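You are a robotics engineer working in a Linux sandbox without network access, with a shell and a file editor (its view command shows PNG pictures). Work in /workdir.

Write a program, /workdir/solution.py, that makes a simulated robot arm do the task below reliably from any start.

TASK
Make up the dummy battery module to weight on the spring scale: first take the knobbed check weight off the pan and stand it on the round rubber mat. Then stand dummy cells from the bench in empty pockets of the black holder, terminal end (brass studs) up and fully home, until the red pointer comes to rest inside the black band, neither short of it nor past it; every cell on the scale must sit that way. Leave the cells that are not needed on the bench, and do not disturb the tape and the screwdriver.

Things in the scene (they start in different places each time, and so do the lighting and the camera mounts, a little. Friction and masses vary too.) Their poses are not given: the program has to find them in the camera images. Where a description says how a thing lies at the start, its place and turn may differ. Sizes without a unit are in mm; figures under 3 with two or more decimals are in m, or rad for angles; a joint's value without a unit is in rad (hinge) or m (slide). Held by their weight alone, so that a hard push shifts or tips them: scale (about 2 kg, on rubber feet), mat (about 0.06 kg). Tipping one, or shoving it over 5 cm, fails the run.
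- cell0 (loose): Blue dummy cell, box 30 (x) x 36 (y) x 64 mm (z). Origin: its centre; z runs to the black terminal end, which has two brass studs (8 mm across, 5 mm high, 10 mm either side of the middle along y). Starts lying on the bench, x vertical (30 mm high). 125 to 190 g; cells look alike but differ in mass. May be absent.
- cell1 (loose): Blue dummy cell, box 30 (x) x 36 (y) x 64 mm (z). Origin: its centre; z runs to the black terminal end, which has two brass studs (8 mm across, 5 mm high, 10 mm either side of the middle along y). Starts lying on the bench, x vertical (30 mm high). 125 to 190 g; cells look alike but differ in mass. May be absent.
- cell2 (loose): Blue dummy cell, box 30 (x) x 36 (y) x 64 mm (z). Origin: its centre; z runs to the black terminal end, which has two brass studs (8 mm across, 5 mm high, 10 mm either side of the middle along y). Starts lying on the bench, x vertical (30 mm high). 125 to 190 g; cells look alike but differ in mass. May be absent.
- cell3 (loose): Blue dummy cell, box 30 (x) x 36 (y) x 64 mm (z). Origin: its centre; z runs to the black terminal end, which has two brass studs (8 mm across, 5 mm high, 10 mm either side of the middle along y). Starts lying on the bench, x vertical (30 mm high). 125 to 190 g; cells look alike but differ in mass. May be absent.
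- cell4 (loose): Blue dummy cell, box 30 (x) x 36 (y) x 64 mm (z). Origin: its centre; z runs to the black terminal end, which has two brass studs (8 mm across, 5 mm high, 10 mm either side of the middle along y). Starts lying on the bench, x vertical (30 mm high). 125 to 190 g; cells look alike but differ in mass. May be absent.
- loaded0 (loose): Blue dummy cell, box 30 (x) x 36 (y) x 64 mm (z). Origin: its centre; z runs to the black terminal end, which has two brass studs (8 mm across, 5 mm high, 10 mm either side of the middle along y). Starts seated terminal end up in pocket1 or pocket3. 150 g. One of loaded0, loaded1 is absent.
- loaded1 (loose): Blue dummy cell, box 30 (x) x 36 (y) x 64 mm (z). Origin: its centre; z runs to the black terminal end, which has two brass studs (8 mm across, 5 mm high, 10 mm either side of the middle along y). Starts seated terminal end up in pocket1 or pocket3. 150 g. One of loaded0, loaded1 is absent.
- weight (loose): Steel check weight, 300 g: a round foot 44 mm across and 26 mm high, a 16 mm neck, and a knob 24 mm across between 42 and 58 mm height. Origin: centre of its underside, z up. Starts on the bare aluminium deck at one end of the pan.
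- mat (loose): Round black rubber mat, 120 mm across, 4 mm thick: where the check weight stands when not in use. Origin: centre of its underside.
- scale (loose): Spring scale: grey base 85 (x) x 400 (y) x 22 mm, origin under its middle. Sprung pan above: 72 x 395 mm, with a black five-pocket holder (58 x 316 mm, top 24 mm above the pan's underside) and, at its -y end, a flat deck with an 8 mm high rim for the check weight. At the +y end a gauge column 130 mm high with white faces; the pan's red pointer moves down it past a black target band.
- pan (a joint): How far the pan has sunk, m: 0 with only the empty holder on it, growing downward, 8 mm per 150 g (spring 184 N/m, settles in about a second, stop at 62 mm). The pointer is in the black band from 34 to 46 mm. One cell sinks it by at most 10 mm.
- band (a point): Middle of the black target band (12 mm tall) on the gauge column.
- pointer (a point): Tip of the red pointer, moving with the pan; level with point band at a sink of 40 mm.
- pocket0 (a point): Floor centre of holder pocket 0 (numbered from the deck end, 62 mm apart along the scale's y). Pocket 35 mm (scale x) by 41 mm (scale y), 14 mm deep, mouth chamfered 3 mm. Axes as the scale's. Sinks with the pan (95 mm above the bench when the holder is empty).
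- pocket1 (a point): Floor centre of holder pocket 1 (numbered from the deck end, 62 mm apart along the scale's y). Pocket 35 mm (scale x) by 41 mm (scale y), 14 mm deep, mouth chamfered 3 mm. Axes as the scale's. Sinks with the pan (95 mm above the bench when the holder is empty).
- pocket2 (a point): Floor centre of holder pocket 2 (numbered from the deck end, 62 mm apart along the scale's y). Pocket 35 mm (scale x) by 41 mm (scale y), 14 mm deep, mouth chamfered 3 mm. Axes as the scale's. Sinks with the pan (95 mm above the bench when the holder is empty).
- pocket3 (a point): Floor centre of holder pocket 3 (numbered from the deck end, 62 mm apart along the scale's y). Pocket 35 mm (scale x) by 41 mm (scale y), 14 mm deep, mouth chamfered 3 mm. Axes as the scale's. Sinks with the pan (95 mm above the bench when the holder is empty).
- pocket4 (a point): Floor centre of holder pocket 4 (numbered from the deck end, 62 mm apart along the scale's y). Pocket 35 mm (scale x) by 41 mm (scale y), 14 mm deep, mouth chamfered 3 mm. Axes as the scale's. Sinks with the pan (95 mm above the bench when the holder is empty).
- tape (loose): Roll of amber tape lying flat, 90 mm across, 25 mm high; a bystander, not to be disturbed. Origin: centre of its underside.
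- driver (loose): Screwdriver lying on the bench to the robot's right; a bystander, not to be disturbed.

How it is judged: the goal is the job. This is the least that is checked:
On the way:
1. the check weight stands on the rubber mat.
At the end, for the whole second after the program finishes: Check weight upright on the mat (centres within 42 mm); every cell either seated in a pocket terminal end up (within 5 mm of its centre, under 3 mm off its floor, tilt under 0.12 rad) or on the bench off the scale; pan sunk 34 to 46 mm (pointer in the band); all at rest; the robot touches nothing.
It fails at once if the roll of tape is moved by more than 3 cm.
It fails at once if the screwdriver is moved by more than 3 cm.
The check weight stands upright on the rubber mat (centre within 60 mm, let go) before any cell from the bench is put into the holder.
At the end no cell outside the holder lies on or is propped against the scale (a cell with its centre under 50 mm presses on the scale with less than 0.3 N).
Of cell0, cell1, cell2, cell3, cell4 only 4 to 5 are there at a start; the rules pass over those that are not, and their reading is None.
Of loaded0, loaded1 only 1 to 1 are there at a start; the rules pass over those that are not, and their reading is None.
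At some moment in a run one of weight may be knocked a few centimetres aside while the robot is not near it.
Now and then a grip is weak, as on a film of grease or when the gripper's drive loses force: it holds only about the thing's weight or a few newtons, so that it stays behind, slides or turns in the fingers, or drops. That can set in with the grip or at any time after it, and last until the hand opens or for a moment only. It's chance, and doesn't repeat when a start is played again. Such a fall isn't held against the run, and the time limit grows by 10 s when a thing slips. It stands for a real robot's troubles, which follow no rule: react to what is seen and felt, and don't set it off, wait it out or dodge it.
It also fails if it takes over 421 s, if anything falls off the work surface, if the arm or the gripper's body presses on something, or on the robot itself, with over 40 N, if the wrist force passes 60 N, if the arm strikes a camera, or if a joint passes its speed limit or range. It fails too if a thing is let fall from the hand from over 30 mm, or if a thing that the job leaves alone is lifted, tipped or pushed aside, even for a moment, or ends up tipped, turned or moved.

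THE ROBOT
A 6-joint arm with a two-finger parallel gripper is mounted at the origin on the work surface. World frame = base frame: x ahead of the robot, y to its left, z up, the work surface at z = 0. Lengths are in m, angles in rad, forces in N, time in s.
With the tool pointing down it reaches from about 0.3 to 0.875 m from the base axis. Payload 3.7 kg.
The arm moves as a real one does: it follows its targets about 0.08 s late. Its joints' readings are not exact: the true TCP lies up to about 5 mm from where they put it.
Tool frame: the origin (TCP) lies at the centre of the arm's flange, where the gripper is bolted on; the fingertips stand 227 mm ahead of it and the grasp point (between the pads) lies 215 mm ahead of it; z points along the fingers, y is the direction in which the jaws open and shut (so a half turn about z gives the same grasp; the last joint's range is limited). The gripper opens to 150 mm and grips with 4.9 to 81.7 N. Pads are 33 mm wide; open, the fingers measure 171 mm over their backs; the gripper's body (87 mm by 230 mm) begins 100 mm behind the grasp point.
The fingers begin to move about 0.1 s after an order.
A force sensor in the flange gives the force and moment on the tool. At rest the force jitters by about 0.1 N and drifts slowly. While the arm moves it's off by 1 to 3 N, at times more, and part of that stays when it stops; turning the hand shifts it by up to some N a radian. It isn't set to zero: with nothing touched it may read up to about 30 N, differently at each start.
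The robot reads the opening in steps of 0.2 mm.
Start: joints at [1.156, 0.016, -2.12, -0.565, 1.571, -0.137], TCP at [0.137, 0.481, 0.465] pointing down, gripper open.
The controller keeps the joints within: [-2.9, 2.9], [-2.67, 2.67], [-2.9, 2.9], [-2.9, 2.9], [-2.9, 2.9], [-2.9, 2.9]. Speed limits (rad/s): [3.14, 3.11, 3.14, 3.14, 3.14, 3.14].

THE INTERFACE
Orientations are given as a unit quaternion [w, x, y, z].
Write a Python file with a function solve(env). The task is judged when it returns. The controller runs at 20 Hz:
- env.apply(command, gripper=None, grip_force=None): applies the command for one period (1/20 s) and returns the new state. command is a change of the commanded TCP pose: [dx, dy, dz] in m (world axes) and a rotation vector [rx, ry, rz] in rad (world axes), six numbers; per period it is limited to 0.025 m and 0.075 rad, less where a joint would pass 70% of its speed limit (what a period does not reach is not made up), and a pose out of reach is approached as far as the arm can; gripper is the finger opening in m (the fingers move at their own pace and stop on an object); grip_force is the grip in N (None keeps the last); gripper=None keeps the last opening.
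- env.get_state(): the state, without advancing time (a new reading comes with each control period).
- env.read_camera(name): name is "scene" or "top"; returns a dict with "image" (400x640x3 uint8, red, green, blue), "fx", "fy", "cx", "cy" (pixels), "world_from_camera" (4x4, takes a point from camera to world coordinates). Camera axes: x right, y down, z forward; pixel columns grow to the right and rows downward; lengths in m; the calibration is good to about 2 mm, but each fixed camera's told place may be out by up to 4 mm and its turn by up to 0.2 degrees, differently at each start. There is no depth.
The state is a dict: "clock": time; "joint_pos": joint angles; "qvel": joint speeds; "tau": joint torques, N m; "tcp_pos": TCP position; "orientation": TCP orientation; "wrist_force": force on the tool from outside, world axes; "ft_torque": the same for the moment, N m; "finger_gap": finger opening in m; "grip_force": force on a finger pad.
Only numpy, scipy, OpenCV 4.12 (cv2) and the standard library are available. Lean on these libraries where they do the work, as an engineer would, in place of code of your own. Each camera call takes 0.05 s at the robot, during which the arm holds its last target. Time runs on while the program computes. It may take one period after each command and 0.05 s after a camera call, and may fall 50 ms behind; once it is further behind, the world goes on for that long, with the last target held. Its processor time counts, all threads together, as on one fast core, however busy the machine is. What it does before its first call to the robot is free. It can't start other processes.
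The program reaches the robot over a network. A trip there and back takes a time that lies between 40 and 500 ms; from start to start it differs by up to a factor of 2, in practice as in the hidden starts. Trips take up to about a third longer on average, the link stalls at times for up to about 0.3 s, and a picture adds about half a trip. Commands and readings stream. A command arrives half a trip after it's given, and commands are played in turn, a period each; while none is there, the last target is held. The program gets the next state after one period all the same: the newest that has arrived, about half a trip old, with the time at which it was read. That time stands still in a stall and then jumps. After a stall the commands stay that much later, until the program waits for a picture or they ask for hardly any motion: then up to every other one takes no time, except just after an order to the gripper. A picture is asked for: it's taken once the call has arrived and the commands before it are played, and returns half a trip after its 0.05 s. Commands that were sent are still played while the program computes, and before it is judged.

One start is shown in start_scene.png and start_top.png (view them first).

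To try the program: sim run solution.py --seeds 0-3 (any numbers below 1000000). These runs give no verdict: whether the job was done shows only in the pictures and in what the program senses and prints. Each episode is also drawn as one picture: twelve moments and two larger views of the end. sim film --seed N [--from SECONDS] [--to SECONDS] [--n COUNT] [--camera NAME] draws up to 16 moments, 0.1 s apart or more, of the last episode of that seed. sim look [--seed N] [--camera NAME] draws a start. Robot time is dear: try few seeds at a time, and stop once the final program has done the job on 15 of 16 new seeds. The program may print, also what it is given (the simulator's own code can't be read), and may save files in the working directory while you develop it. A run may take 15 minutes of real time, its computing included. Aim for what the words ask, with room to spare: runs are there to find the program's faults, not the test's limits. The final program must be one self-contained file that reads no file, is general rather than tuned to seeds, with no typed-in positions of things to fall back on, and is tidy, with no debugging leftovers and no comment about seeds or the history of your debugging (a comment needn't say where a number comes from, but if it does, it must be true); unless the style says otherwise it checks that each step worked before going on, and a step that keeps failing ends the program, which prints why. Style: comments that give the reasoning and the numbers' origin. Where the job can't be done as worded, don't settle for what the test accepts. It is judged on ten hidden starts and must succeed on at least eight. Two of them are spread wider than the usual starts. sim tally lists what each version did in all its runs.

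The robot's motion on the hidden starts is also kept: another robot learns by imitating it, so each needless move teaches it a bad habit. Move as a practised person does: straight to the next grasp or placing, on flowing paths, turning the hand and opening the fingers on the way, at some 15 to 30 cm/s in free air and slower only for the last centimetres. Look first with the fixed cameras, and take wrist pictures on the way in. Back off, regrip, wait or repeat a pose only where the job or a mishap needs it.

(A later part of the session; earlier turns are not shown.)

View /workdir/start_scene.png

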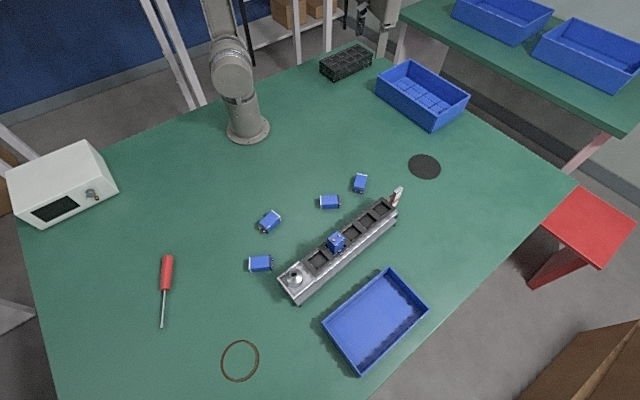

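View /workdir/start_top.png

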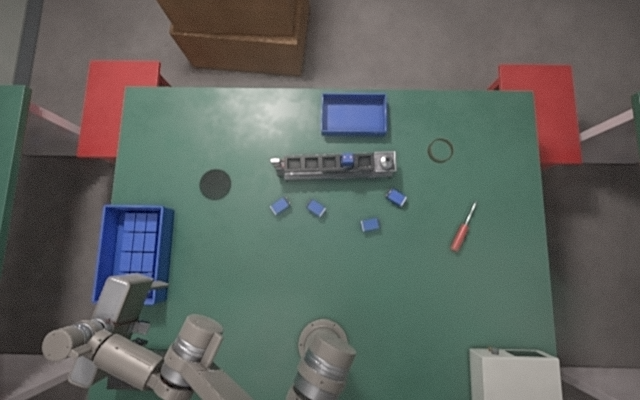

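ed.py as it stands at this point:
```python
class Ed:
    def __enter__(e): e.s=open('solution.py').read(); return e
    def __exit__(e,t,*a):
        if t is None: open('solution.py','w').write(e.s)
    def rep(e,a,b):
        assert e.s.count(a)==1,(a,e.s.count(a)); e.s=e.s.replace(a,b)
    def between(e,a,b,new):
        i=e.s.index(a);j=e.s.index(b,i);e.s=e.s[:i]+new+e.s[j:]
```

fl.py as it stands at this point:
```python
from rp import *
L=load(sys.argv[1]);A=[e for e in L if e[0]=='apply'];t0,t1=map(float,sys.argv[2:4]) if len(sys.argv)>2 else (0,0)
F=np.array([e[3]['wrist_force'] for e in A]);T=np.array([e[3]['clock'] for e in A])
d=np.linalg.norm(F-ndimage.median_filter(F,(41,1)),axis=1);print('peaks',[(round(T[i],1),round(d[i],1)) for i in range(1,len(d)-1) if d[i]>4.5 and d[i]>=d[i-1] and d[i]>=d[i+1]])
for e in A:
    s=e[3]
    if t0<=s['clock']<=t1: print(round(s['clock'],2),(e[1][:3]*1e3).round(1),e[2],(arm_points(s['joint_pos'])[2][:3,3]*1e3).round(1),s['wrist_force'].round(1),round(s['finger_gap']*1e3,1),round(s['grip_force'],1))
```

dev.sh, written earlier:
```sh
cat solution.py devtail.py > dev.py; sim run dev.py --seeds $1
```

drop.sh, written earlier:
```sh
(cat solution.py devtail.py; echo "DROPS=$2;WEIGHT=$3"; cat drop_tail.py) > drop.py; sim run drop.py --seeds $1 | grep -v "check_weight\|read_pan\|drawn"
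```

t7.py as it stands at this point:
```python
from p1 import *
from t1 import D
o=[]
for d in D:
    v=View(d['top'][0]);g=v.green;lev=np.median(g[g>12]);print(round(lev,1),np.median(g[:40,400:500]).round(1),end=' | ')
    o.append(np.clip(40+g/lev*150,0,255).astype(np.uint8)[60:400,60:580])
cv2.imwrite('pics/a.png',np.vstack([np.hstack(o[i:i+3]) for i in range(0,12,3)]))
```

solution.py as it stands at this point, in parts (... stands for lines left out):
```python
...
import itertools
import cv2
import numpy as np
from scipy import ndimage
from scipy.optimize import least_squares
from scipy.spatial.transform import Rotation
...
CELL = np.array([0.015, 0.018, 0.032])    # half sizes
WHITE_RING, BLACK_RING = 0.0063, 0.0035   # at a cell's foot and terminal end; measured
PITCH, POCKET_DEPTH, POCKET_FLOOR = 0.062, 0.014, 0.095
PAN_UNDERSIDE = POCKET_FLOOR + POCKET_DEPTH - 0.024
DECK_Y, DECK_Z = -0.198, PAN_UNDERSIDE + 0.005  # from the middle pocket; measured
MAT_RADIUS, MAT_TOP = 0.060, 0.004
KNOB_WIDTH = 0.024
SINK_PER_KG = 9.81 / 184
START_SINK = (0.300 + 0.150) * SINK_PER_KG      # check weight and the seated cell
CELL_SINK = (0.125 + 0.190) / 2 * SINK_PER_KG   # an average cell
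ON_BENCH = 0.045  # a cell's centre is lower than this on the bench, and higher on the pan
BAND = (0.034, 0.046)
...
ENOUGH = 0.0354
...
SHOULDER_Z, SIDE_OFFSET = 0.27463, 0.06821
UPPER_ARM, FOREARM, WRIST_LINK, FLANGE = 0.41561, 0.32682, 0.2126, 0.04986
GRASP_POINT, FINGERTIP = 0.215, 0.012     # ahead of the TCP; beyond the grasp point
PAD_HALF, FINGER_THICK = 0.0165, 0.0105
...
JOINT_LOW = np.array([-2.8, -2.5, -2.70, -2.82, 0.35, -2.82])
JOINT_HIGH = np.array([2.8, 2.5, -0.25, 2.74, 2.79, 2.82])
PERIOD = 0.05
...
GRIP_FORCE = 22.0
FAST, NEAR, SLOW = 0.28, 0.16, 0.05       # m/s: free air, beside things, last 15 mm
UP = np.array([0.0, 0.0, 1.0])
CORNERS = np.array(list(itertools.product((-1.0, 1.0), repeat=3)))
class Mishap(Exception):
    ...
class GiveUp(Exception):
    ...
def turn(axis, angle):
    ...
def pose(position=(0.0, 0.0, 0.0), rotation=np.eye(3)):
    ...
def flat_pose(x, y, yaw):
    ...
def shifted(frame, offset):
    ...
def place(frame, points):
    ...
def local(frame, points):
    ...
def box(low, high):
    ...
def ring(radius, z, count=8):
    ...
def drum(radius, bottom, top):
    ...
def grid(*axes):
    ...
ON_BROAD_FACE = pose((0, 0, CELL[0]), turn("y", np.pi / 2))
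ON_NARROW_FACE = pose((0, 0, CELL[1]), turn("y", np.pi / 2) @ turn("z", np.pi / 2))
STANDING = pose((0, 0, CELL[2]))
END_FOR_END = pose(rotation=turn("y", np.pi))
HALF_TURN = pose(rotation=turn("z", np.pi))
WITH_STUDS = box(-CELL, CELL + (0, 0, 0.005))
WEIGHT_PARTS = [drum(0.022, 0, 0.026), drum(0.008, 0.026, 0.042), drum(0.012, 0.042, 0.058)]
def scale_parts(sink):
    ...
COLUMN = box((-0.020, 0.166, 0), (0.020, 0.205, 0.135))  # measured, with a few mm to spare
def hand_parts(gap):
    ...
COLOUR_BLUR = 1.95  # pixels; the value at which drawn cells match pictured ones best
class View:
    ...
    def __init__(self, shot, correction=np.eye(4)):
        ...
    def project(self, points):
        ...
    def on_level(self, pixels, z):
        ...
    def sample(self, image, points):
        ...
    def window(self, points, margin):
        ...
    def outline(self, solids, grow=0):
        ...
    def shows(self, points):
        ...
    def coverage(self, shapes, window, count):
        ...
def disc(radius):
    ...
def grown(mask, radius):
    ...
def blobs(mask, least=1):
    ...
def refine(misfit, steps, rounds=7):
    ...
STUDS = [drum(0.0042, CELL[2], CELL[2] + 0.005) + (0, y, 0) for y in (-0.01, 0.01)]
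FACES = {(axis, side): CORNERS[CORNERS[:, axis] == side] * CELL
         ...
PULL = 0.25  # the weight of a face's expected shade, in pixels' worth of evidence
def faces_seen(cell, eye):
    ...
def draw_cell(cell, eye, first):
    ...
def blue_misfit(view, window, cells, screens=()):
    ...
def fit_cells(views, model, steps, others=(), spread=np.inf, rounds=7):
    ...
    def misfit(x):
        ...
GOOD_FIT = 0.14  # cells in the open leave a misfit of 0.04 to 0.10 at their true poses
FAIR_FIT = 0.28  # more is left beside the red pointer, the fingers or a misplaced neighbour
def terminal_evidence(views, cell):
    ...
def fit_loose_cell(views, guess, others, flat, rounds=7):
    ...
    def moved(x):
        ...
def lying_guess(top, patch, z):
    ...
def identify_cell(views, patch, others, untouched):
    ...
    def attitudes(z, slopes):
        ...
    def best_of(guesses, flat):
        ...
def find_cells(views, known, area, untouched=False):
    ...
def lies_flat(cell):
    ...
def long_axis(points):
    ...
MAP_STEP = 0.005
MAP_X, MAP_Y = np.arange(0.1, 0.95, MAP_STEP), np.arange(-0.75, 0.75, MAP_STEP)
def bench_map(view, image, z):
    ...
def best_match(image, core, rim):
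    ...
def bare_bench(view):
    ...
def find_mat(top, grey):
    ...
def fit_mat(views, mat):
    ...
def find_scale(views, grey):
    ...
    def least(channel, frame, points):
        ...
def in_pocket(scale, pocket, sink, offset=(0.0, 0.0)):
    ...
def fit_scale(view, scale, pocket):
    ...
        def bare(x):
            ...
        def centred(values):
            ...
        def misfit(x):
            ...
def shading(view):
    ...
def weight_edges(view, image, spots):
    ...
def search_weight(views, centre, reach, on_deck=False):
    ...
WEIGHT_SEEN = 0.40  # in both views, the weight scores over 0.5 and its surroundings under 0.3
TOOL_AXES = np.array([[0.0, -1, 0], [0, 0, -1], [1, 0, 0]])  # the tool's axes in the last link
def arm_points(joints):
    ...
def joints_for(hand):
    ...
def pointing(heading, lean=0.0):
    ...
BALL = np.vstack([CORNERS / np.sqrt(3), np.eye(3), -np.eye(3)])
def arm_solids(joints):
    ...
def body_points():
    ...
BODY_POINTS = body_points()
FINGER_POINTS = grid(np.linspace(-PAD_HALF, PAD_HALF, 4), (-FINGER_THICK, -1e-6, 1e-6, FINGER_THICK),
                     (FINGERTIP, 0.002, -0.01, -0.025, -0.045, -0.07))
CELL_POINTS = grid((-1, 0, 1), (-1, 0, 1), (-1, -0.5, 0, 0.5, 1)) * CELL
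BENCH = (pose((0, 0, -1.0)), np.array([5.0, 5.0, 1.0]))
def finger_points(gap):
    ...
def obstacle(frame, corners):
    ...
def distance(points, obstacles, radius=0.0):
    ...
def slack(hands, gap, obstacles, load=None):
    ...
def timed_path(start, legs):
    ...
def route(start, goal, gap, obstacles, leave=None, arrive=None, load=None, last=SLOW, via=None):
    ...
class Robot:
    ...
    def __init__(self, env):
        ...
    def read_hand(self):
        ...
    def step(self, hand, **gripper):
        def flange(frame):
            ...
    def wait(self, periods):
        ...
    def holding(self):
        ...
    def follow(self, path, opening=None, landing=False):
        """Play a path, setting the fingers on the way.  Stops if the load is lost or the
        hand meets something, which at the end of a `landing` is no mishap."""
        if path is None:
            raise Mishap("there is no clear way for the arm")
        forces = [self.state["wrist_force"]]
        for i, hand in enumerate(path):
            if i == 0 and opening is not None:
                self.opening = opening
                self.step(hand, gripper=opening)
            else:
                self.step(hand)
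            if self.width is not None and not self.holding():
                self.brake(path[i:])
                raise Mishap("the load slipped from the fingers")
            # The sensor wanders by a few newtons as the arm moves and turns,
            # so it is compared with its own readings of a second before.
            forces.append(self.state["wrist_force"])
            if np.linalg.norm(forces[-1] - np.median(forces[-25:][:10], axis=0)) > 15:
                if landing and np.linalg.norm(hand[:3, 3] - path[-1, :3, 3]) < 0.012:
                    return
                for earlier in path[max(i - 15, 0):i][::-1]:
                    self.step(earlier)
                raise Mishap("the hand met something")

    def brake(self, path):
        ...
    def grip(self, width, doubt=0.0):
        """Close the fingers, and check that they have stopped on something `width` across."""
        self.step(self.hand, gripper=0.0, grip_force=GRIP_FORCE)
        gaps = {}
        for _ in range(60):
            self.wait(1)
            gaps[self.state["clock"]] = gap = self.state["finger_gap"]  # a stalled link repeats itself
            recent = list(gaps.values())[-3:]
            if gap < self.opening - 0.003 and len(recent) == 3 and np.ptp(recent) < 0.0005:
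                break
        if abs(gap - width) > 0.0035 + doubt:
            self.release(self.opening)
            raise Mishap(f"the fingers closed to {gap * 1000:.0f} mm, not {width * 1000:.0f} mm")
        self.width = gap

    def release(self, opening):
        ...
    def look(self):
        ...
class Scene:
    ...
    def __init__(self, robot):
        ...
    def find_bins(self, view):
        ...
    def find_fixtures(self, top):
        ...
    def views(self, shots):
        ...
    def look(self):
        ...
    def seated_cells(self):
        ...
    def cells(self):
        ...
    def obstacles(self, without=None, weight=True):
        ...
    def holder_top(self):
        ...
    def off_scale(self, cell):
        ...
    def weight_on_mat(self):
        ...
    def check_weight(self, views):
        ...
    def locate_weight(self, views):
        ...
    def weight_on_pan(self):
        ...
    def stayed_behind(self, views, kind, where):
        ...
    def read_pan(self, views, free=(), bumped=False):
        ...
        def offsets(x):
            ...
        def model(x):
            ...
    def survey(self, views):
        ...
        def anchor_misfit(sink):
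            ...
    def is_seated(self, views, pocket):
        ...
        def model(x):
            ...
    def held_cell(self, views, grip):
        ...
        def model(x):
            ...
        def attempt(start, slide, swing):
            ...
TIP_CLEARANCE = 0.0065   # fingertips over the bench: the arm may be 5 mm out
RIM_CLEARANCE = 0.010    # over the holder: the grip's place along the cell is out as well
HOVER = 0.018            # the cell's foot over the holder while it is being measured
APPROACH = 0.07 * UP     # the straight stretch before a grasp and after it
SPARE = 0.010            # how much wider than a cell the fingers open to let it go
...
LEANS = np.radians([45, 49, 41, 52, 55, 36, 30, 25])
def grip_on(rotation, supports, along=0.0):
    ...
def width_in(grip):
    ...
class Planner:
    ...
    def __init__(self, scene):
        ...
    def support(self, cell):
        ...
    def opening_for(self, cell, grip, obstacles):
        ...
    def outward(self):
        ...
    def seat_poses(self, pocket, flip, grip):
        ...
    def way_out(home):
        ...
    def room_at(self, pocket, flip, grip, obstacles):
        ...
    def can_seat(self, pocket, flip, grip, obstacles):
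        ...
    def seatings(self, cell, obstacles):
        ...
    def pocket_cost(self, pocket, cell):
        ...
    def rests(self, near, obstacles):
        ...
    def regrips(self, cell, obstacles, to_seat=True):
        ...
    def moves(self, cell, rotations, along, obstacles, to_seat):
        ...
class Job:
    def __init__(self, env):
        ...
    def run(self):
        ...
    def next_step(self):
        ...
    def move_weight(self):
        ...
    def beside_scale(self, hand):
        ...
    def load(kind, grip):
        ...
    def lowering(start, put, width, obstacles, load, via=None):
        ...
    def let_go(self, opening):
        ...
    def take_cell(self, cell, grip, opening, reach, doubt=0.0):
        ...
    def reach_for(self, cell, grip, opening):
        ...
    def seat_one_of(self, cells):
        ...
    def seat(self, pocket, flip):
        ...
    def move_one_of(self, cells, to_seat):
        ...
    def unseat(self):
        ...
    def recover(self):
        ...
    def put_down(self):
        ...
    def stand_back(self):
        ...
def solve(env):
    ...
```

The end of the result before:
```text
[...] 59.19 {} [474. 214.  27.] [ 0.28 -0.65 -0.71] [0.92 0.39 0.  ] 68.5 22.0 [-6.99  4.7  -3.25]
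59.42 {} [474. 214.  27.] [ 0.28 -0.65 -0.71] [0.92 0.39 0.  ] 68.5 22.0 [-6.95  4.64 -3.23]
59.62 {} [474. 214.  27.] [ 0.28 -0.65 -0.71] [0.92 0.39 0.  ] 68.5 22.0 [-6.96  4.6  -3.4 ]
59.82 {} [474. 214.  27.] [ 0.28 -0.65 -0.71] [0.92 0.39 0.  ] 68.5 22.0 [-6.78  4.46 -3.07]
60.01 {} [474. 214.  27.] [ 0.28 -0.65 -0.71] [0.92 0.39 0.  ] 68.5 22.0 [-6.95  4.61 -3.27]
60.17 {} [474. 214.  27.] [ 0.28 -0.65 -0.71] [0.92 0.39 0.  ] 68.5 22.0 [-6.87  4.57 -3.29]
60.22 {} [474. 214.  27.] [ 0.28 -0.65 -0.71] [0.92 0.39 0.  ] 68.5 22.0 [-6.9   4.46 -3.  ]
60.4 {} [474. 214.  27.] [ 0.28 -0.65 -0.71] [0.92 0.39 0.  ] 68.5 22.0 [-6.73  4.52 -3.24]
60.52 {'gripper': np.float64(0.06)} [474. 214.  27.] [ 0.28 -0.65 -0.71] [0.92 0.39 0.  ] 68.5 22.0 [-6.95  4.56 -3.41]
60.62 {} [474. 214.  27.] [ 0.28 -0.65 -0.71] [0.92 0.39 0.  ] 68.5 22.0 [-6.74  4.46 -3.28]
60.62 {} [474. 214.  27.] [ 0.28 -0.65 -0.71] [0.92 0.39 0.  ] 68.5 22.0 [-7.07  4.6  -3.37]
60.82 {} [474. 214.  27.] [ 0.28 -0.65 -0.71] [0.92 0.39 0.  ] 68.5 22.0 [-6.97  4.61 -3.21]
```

```bash
cd /workdir && cat > e1.py <<'E'
from ed import Ed
with Ed() as e:
    e.rep('''        forces = [self.state["wrist_force"]]
        for i, hand in enumerate(path):
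            if i == 0 and opening is not None:
''','''        forces = [self.state["wrist_force"]]
        # The fingers may still be round the thing last set down, so they are set 35 mm on.
        clear = np.linalg.norm(path[:, :3, 3] - path[0, :3, 3], axis=1).clip(None, 0.035).argmax()
        for i, hand in enumerate(path):
            if i == clear and opening is not None:
''')
    e.rep("            self.release(self.opening)\n","            self.release(max(self.opening, gap + 0.012))\n")
E
python3 e1.py; python3 -c "
import cv2,numpy as np
I=[cv2.imread(f'pics/film_33_{s}.png') for s in (20,21,22)]
cv2.imwrite('pics/a.png',np.vstack([I[0][:675]]+[i[675:] for i in I]))"
```

View /workdir/pics/a.png

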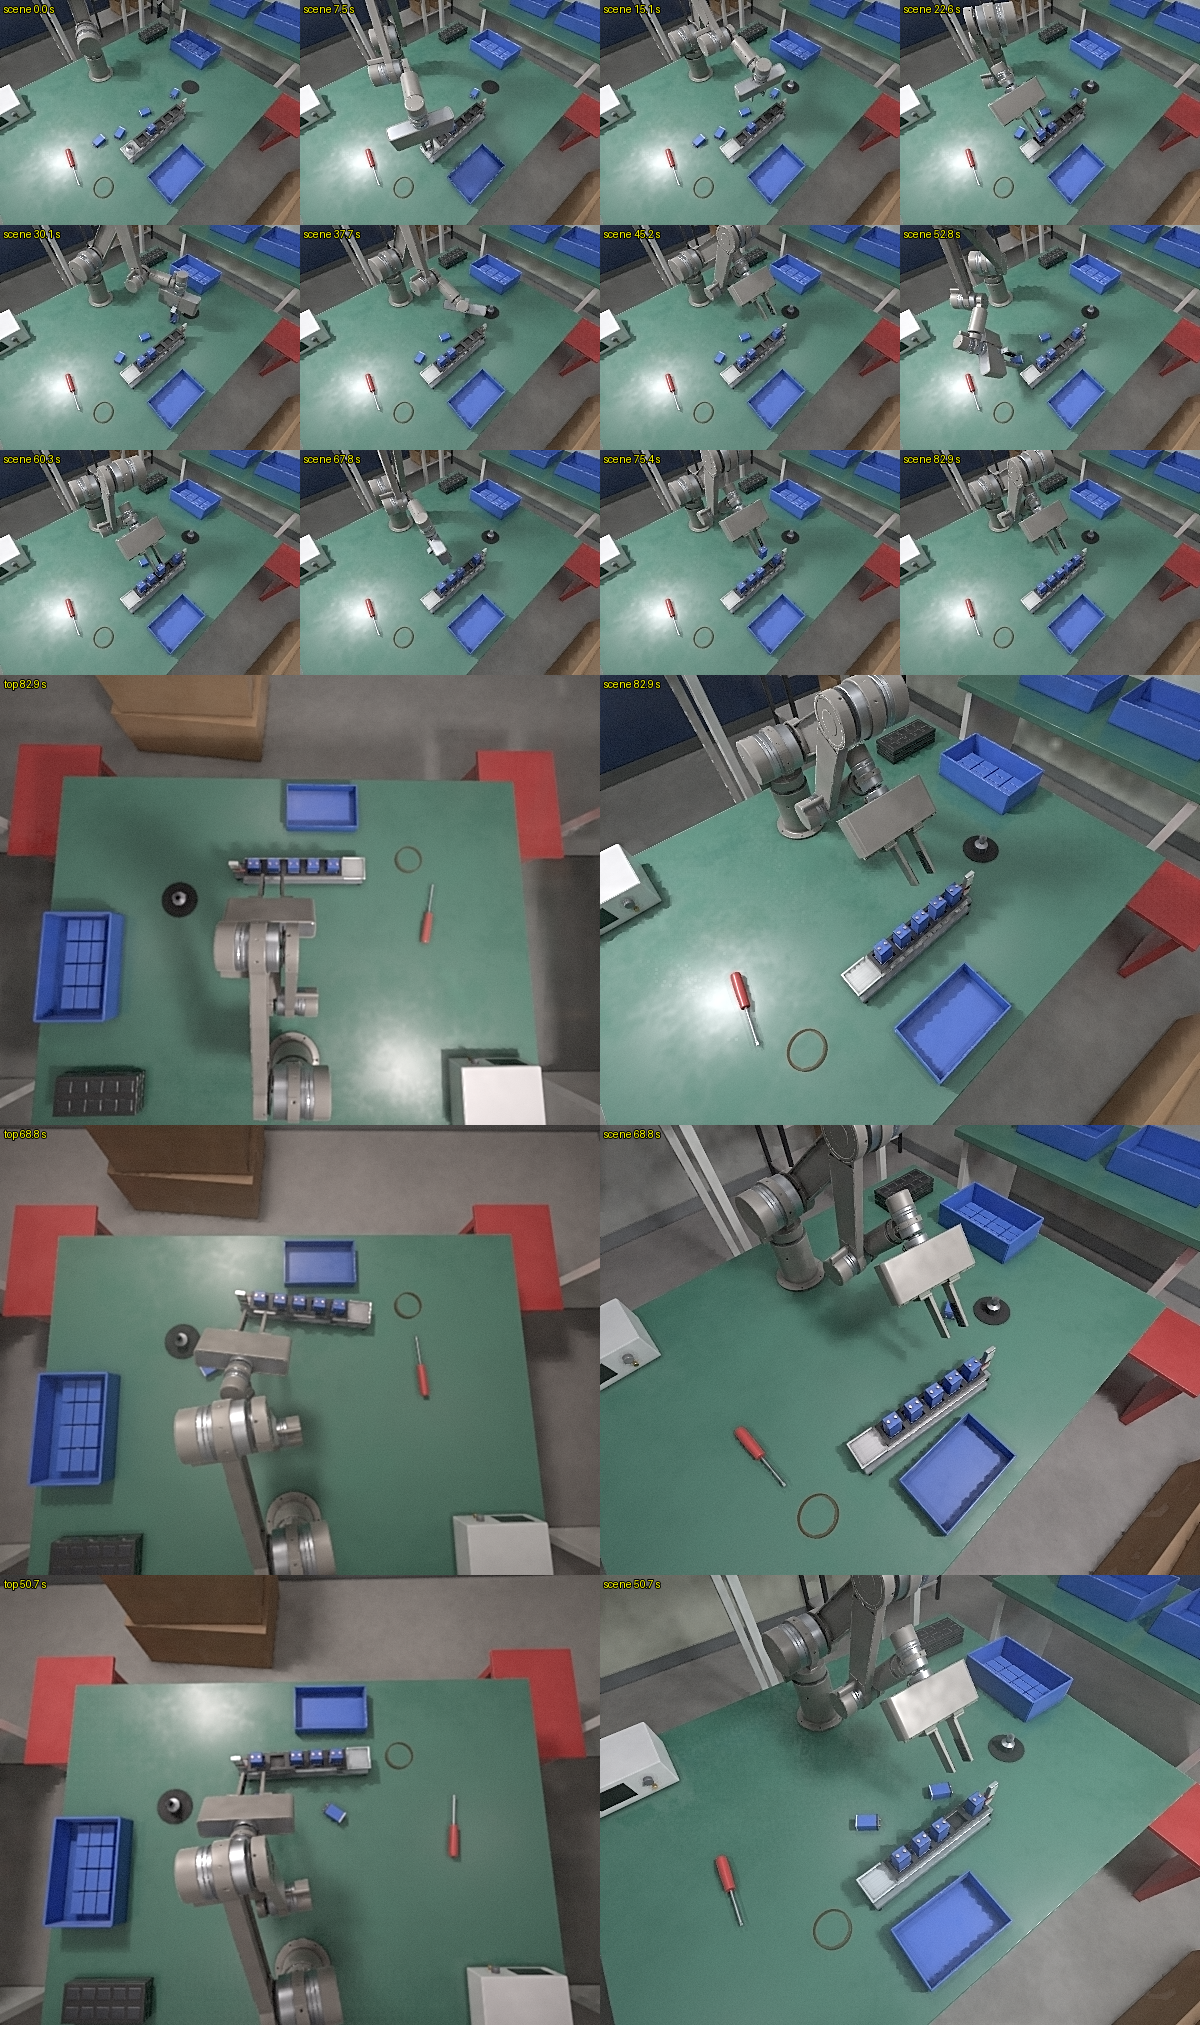

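```bash
cd /workdir && sh dev.sh 23 | grep -v "^     "; sh drop.sh 24-25 1 True
```

```text
seed 23: ran (77.57 s, 2.54 s of it while the program computed)
  peaks (forces smoothed over 0.04 s; joint_speed as a share of its limit): {'wrist_N': 6.87, 'joint_speed': 0.48}
  printed:
    Pocket 0 filled; the pan has sunk 16.4 mm.
    Pocket 2 filled; the pan has sunk 23.8 mm.
    Pocket 4 filled; the pan has sunk 31.6 mm.
    Moving a cell to a clearer place on the bench.
    Pocket 3 filled; the pan has sunk 41.3 mm.
    Done: the check weight is on the mat, and 5 cells sink the pan 41.4 mm (band: 34 to 46 mm).
    runs/r019_32878.pkl
seed 23 drawn, picture: /workdir/pics/film_34_23.png
1 run
seed 24: ran (70.73 s, 1.59 s of it while the program computed)
  peaks (forces smoothed over 0.04 s; joint_speed as a share of its limit): {'wrist_N': 6.82, 'joint_speed': 0.48}
  printed:
    DROP 40 72 [0.573 0.185 0.15 ] 8.6
    Mishap: the load slipped from the fingers.
         survey ([1], [[0.49, 0.12, 0.02, 1.0, 0.0, -0.0], [0.48, -0.01, 0.02, -1.0, 0.0, 0.0], [0.48, -0.26, 0.02, 1.0, 0.0, -0.0], [0.43, 0.26, 0.02, -1.0, 0.0, 0.0], [0.42, -0.14, 0.02, -1.0, 0.0, 0.0]], array([0.574, 0.228, 0.   ]))
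         held_cell (32.0, 1, [0.9, 0.2, -2.9, -0.3, 3.2, 8.8], np.float64(0.085), 'corr', [1.2, -0.1, 1.2])
         is_seated (np.True_, [0.3, 0.5, -0.2, 19.5, -10.4], np.float64(0.077))
    Pocket 3 filled; the pan has sunk 17.6 mm.
         held_cell (44.4, 1, [1.2, -0.4, -2.5, 0.2, 3.3, 24.4], np.float64(0.099), 'corr', [2.2, 0.5, 1.6])
         is_seated (np.True_, [0.5, 0.1, -0.1, 40.4, -4.7], np.float64(0.084))
    Pocket 2 filled; the pan has sunk 26.1 mm.
         held_cell (64.8, 1, [5.3, -0.3, -4.1, -2.0, 1.1, -1.4], np.float64(0.097), 'corr', [-0.1, 0.4, 5.3])
         is_seated (np.True_, [-0.4, 0.3, 0.5, 15.3, 16.2], np.float64(0.087))
    Pocket 0 filled; the pan has sunk 35.4 mm.
    Done: the check weight is on the mat, and 4 cells sink the pan 35.4 mm (band: 34 to 46 mm).
    runs/r021_32870.pkl
seed 25: ran (23.97 s, 2.94 s of it while the program computed)
  peaks (forces smoothed over 0.04 s; joint_speed as a share of its limit): {'wrist_N': 4.9, 'joint_speed': 0.24}
  printed:
    DROP 62 78 [0.524 0.418 0.115] 9.3
    Mishap: the arm hides the check weight.
    Mishap: the check weight is not to be seen standing anywhere.
    Mishap: the check weight is not to be seen standing anywhere.
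    Mishap: the check weight is not to be seen standing anywhere.
    Mishap: the check weight is not to be seen standing anywhere.
    Stopped: five tries in a row failed, the last because the check weight is not to be seen standing anywhere.
    runs/r020_31389.pkl
2 run
```

```bash
cd /workdir && python3 -c "
import cv2,numpy as np
I=[cv2.imread(f'pics/film_35_{s}.png') for s in (24,25)]
cv2.imwrite('pics/a.png',np.vstack([I[0][675:],I[1]]))"; python3 fl.py 20 8.5 12 | head -60
```

View /workdir/pics/a.png

```text
peaks [(np.float64(7.5), np.float64(4.9)), (np.float64(8.6), np.float64(4.9))]
8.54 [ 1.2 13.9 -1.5] {} [496.2  78.1 161.3] [-0.  -3.5 -3.7] 23.5 22.0
8.6 [ 1.2 13.9 -1.5] {} [497.6  94.2 159.6] [-0.1 -2.7 -3. ] 23.5 22.0
8.65 [ 1.2 13.9 -1.5] {} [498.5 106.4 158.1] [ 0.6  1.3 -2.5] 23.5 22.0
8.69 [ 1.2 13.9 -1.5] {} [498.8 111.8 157.3] [ 0.3 -3.3 -2.4] 23.5 22.0
8.74 [ 1.2 13.9 -1.5] {} [499.3 117.8 156.6] [-0.5 -6.  -1.9] 23.5 22.0
8.78 [ 1.2 13.9 -1.5] {} [500.2 126.2 155.8] [-0.3 -5.  -2.5] 23.5 22.0
8.83 [ 1.2 13.9 -1.5] {} [501.6 139.1 154.6] [ 0.3 -3.6 -3.1] 23.5 22.0
8.88 [ 1.2 13.9 -1.5] {} [502.9 153.  153.2] [ 1.6 -4.6 -3.3] 23.5 22.0
8.94 [ 1.2 13.9 -1.5] {} [504.3 169.6 151.3] [ 1.1 -2.8 -2. ] 23.5 22.0
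8.99 [ 1.2 13.9 -1.5] {} [505.6 183.7 149.8] [ 1.2 -2.4 -3.3] 23.5 22.0
9.04 [ 1.2 13.9 -1.5] {} [507.  197.7 148.5] [ 0.7 -3.9 -2.5] 23.5 22.0
9.09 [ 1.2 13.9 -1.5] {} [508.3 211.7 147.1] [ 1.4 -4.1 -3.5] 23.5 22.0
9.09 [ 1.1 13.8 -1.6] {} [508.3 211.7 147.1] [ 1.4 -4.1 -3.5] 23.5 22.0
9.14 [ 1.1 13.3 -1.8] {} [509.5 225.6 145.5] [ 0.4 -3.7 -3. ] 23.5 22.0
9.19 [ 0.9 12.1 -2.4] {} [510.7 239.5 144. ] [ 0.7 -3.8 -3.2] 23.5 22.0
9.29 [ 0.7 10.1 -3.4] {} [513.  267.3 140.9] [ 0.1 -3.2 -3.4] 23.5 22.0
9.32 [ 0.5  7.5 -4.6] {} [513.8 276.5 139.9] [ 1.1 -3.1 -3.4] 23.5 22.0
9.38 [ 0.3  4.8 -5.9] {'gripper': 0.027541} [515.  290.4 138.4] [ 1.  -3.4 -3.3] 23.5 22.0
9.39 [ 0.2  2.5 -6.9] {} [515.4 295.1 137.9] [-0.8 -4.1 -2.5] 23.5 22.0
9.42 [ 0.1  0.9 -7.6] {} [516.  302.  137.1] [-0.4 -4.  -2.4] 23.5 22.0
9.47 [ 0.   0.2 -7.6] {} [517.1 315.9 135.6] [ 0.2 -3.1 -2.7] 23.5 22.0
9.57 [-0.  -0.  -7.2] {} [519.7 346.  132.3] [-0.1 -3.8 -3.6] 23.5 22.0
9.64 [-0.  -0.  -6.3] {'gripper': 0.0} [521.3 364.5 130.2] [-0.7 -3.3 -3.3] 23.5 22.0
9.7 [-0.  -0.  -5.3] {} [522.6 380.5 128.4] [-0.5 -3.3 -2.1] 23.5 22.0
9.75 [-0.  -0.  -4.2] {} [523.8 393.4 126.5] [ 0.3 -3.4 -3.5] 23.5 22.0
9.79 [-0.  -0.  -3.4] {} [524.6 403.2 124.5] [-0.4 -2.  -1.8] 23.5 22.0
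9.83 [-0.  -0.  -2.7] {} [525.3 411.5 121.7] [ 0.9 -1.6 -2. ] 23.5 22.0
9.88 [-0.  -0.  -2.2] {} [525.4 418.8 116.9] [ 0.  -2.4 -1.7] 23.5 22.0
9.94 [-0.  -0.  -1.7] {} [525.8 424.2 110. ] [ 0.5 -2.4  0.5] 25.5 0.0
9.99 [-0.  -0.  -1.3] {} [526.1 426.4 103.2] [ 0.3 -2.7  0.6] 26.9 0.0
10.0 [-0.  -0.  -0.8] {} [526.2 426.7 102. ] [ 0.1 -2.4  0.7] 26.9 0.0
10.04 [-0.  -0.  -0.4] {} [526.5 427.3  95.9] [ 0.  -2.6  0.4] 27.3 0.0
10.09 [-0.  -0.  -0.1] {} [526.4 427.3  88.3] [-0.  -3.5  0.7] 27.4 0.0
10.18 [-0. -0. -0.] {} [525.8 426.9  76.5] [ 0.7 -2.9 -0.4] 26.2 0.0
10.2 [0. 0. 0.] {'gripper': 0.048} [525.7 426.8  73.5] [ 1.  -2.8 -0.8] 23.7 0.0
10.23 [0. 0. 0.] {} [525.5 426.6  69.8] [-0.4 -3.3 -0.2] 19.1 0.0
10.28 [0. 0. 0.] {} [525.2 426.5  65.3] [ 0.2 -2.6 -0.2] 11.2 0.0
10.4 [0. 0. 0.] {} [525.  426.4  58.4] [ 0.4 -3.7  0.1] 1.1 0.0
10.44 [0. 0. 0.] {} [525.  426.4  56.7] [ 0.3 -2.9  0.1] 0.5 0.0
10.49 [0. 0. 0.] {} [525.  426.4  55.2] [-0.2 -3.2  0. ] 0.5 0.0
10.53 [0. 0. 0.] {} [524.9 426.4  54.3] [-0.2 -3.8  0.2] 0.5 0.0
10.57 [0. 0. 0.] {} [524.8 426.4  53.4] [-0.2 -3.3 -0.1] 0.5 0.0
10.62 [0. 0. 0.] {} [524.8 426.3  53. ] [-0.  -3.2 -0.4] 0.5 0.0
10.67 [0. 0. 0.] {} [524.8 426.3  52.7] [-0.1 -3.3 -0.2] 0.5 0.0
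10.75 [0. 0. 0.] {} [524.8 426.4  52.7] [ 0.2 -3.2 -0.3] 0.5 0.0
10.8 [0. 0. 0.] {} [524.8 426.4  52.7] [-0.2 -3.1 -0. ] 4.2 0.0
10.84 [0. 0. 0.] {} [524.8 426.4  52.7] [-0.  -3.1 -0.2] 10.1 0.0
10.89 [0. 0. 0.] {} [524.7 426.3  52.7] [-0.  -3.1  0. ] 18.2 0.0
10.93 [0. 0. 0.] {} [524.7 426.3  52.6] [ 0.1 -3.2 -0.3] 25.3 0.0
10.98 [0. 0. 0.] {} [524.6 426.3  52.5] [-0.3 -3.1 -0.1] 34.2 0.0
11.03 [0. 0. 0.] {} [524.6 426.3  52.4] [-0.3 -3.  -0. ] 42.3 0.0
11.08 [0. 0. 0.] {} [524.6 426.2  52.3] [-0.1 -3.1 -0.3] 46.0 0.0
11.15 [0.  0.  0.2] {} [524.5 426.2  52.2] [-0.2 -2.9  0.1] 47.4 0.0
11.2 [0.  0.  0.7] {} [524.5 426.2  52.2] [-0.2 -2.8  0. ] 47.8 0.0
11.21 [0.  0.  1.7] {} [524.5 426.2  52.2] [-0.  -3.2  0.1] 47.8 0.0
11.26 [0.  0.  3.2] {} [524.5 426.2  52.2] [-0.2 -2.9  0. ] 48.0 0.0
11.31 [0.  0.  4.8] {} [524.5 426.2  52.2] [-0.2 -2.9  0.3] 48.0 0.0
11.38 [0.1 0.  6.4] {} [524.5 426.2  52.2] [-0.  -2.8  0.3] 48.0 0.0
11.44 [0.1 0.  7.8] {} [524.5 426.3  52.1] [-0.1 -2.9  0.2] 48.0 0.0
[ WARN:0@0.011] global loadsave.cpp:275 findDecoder imread_('pics/film_35_24.png'): can't open/read file: check file path/integrity
[ WARN:0@0.011] global loadsave.cpp:275 findDecoder imread_('pics/film_35_25.png'): can't open/read file: check file path/integrity
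Traceback (most recent call last):
  File "<string>", line 4, in <module>
    cv2.imwrite('pics/a.png',np.vstack([I[0][675:],I[1]]))
                                        ~~~~^^^^^^
TypeError: 'NoneType' object is not subscriptable
```

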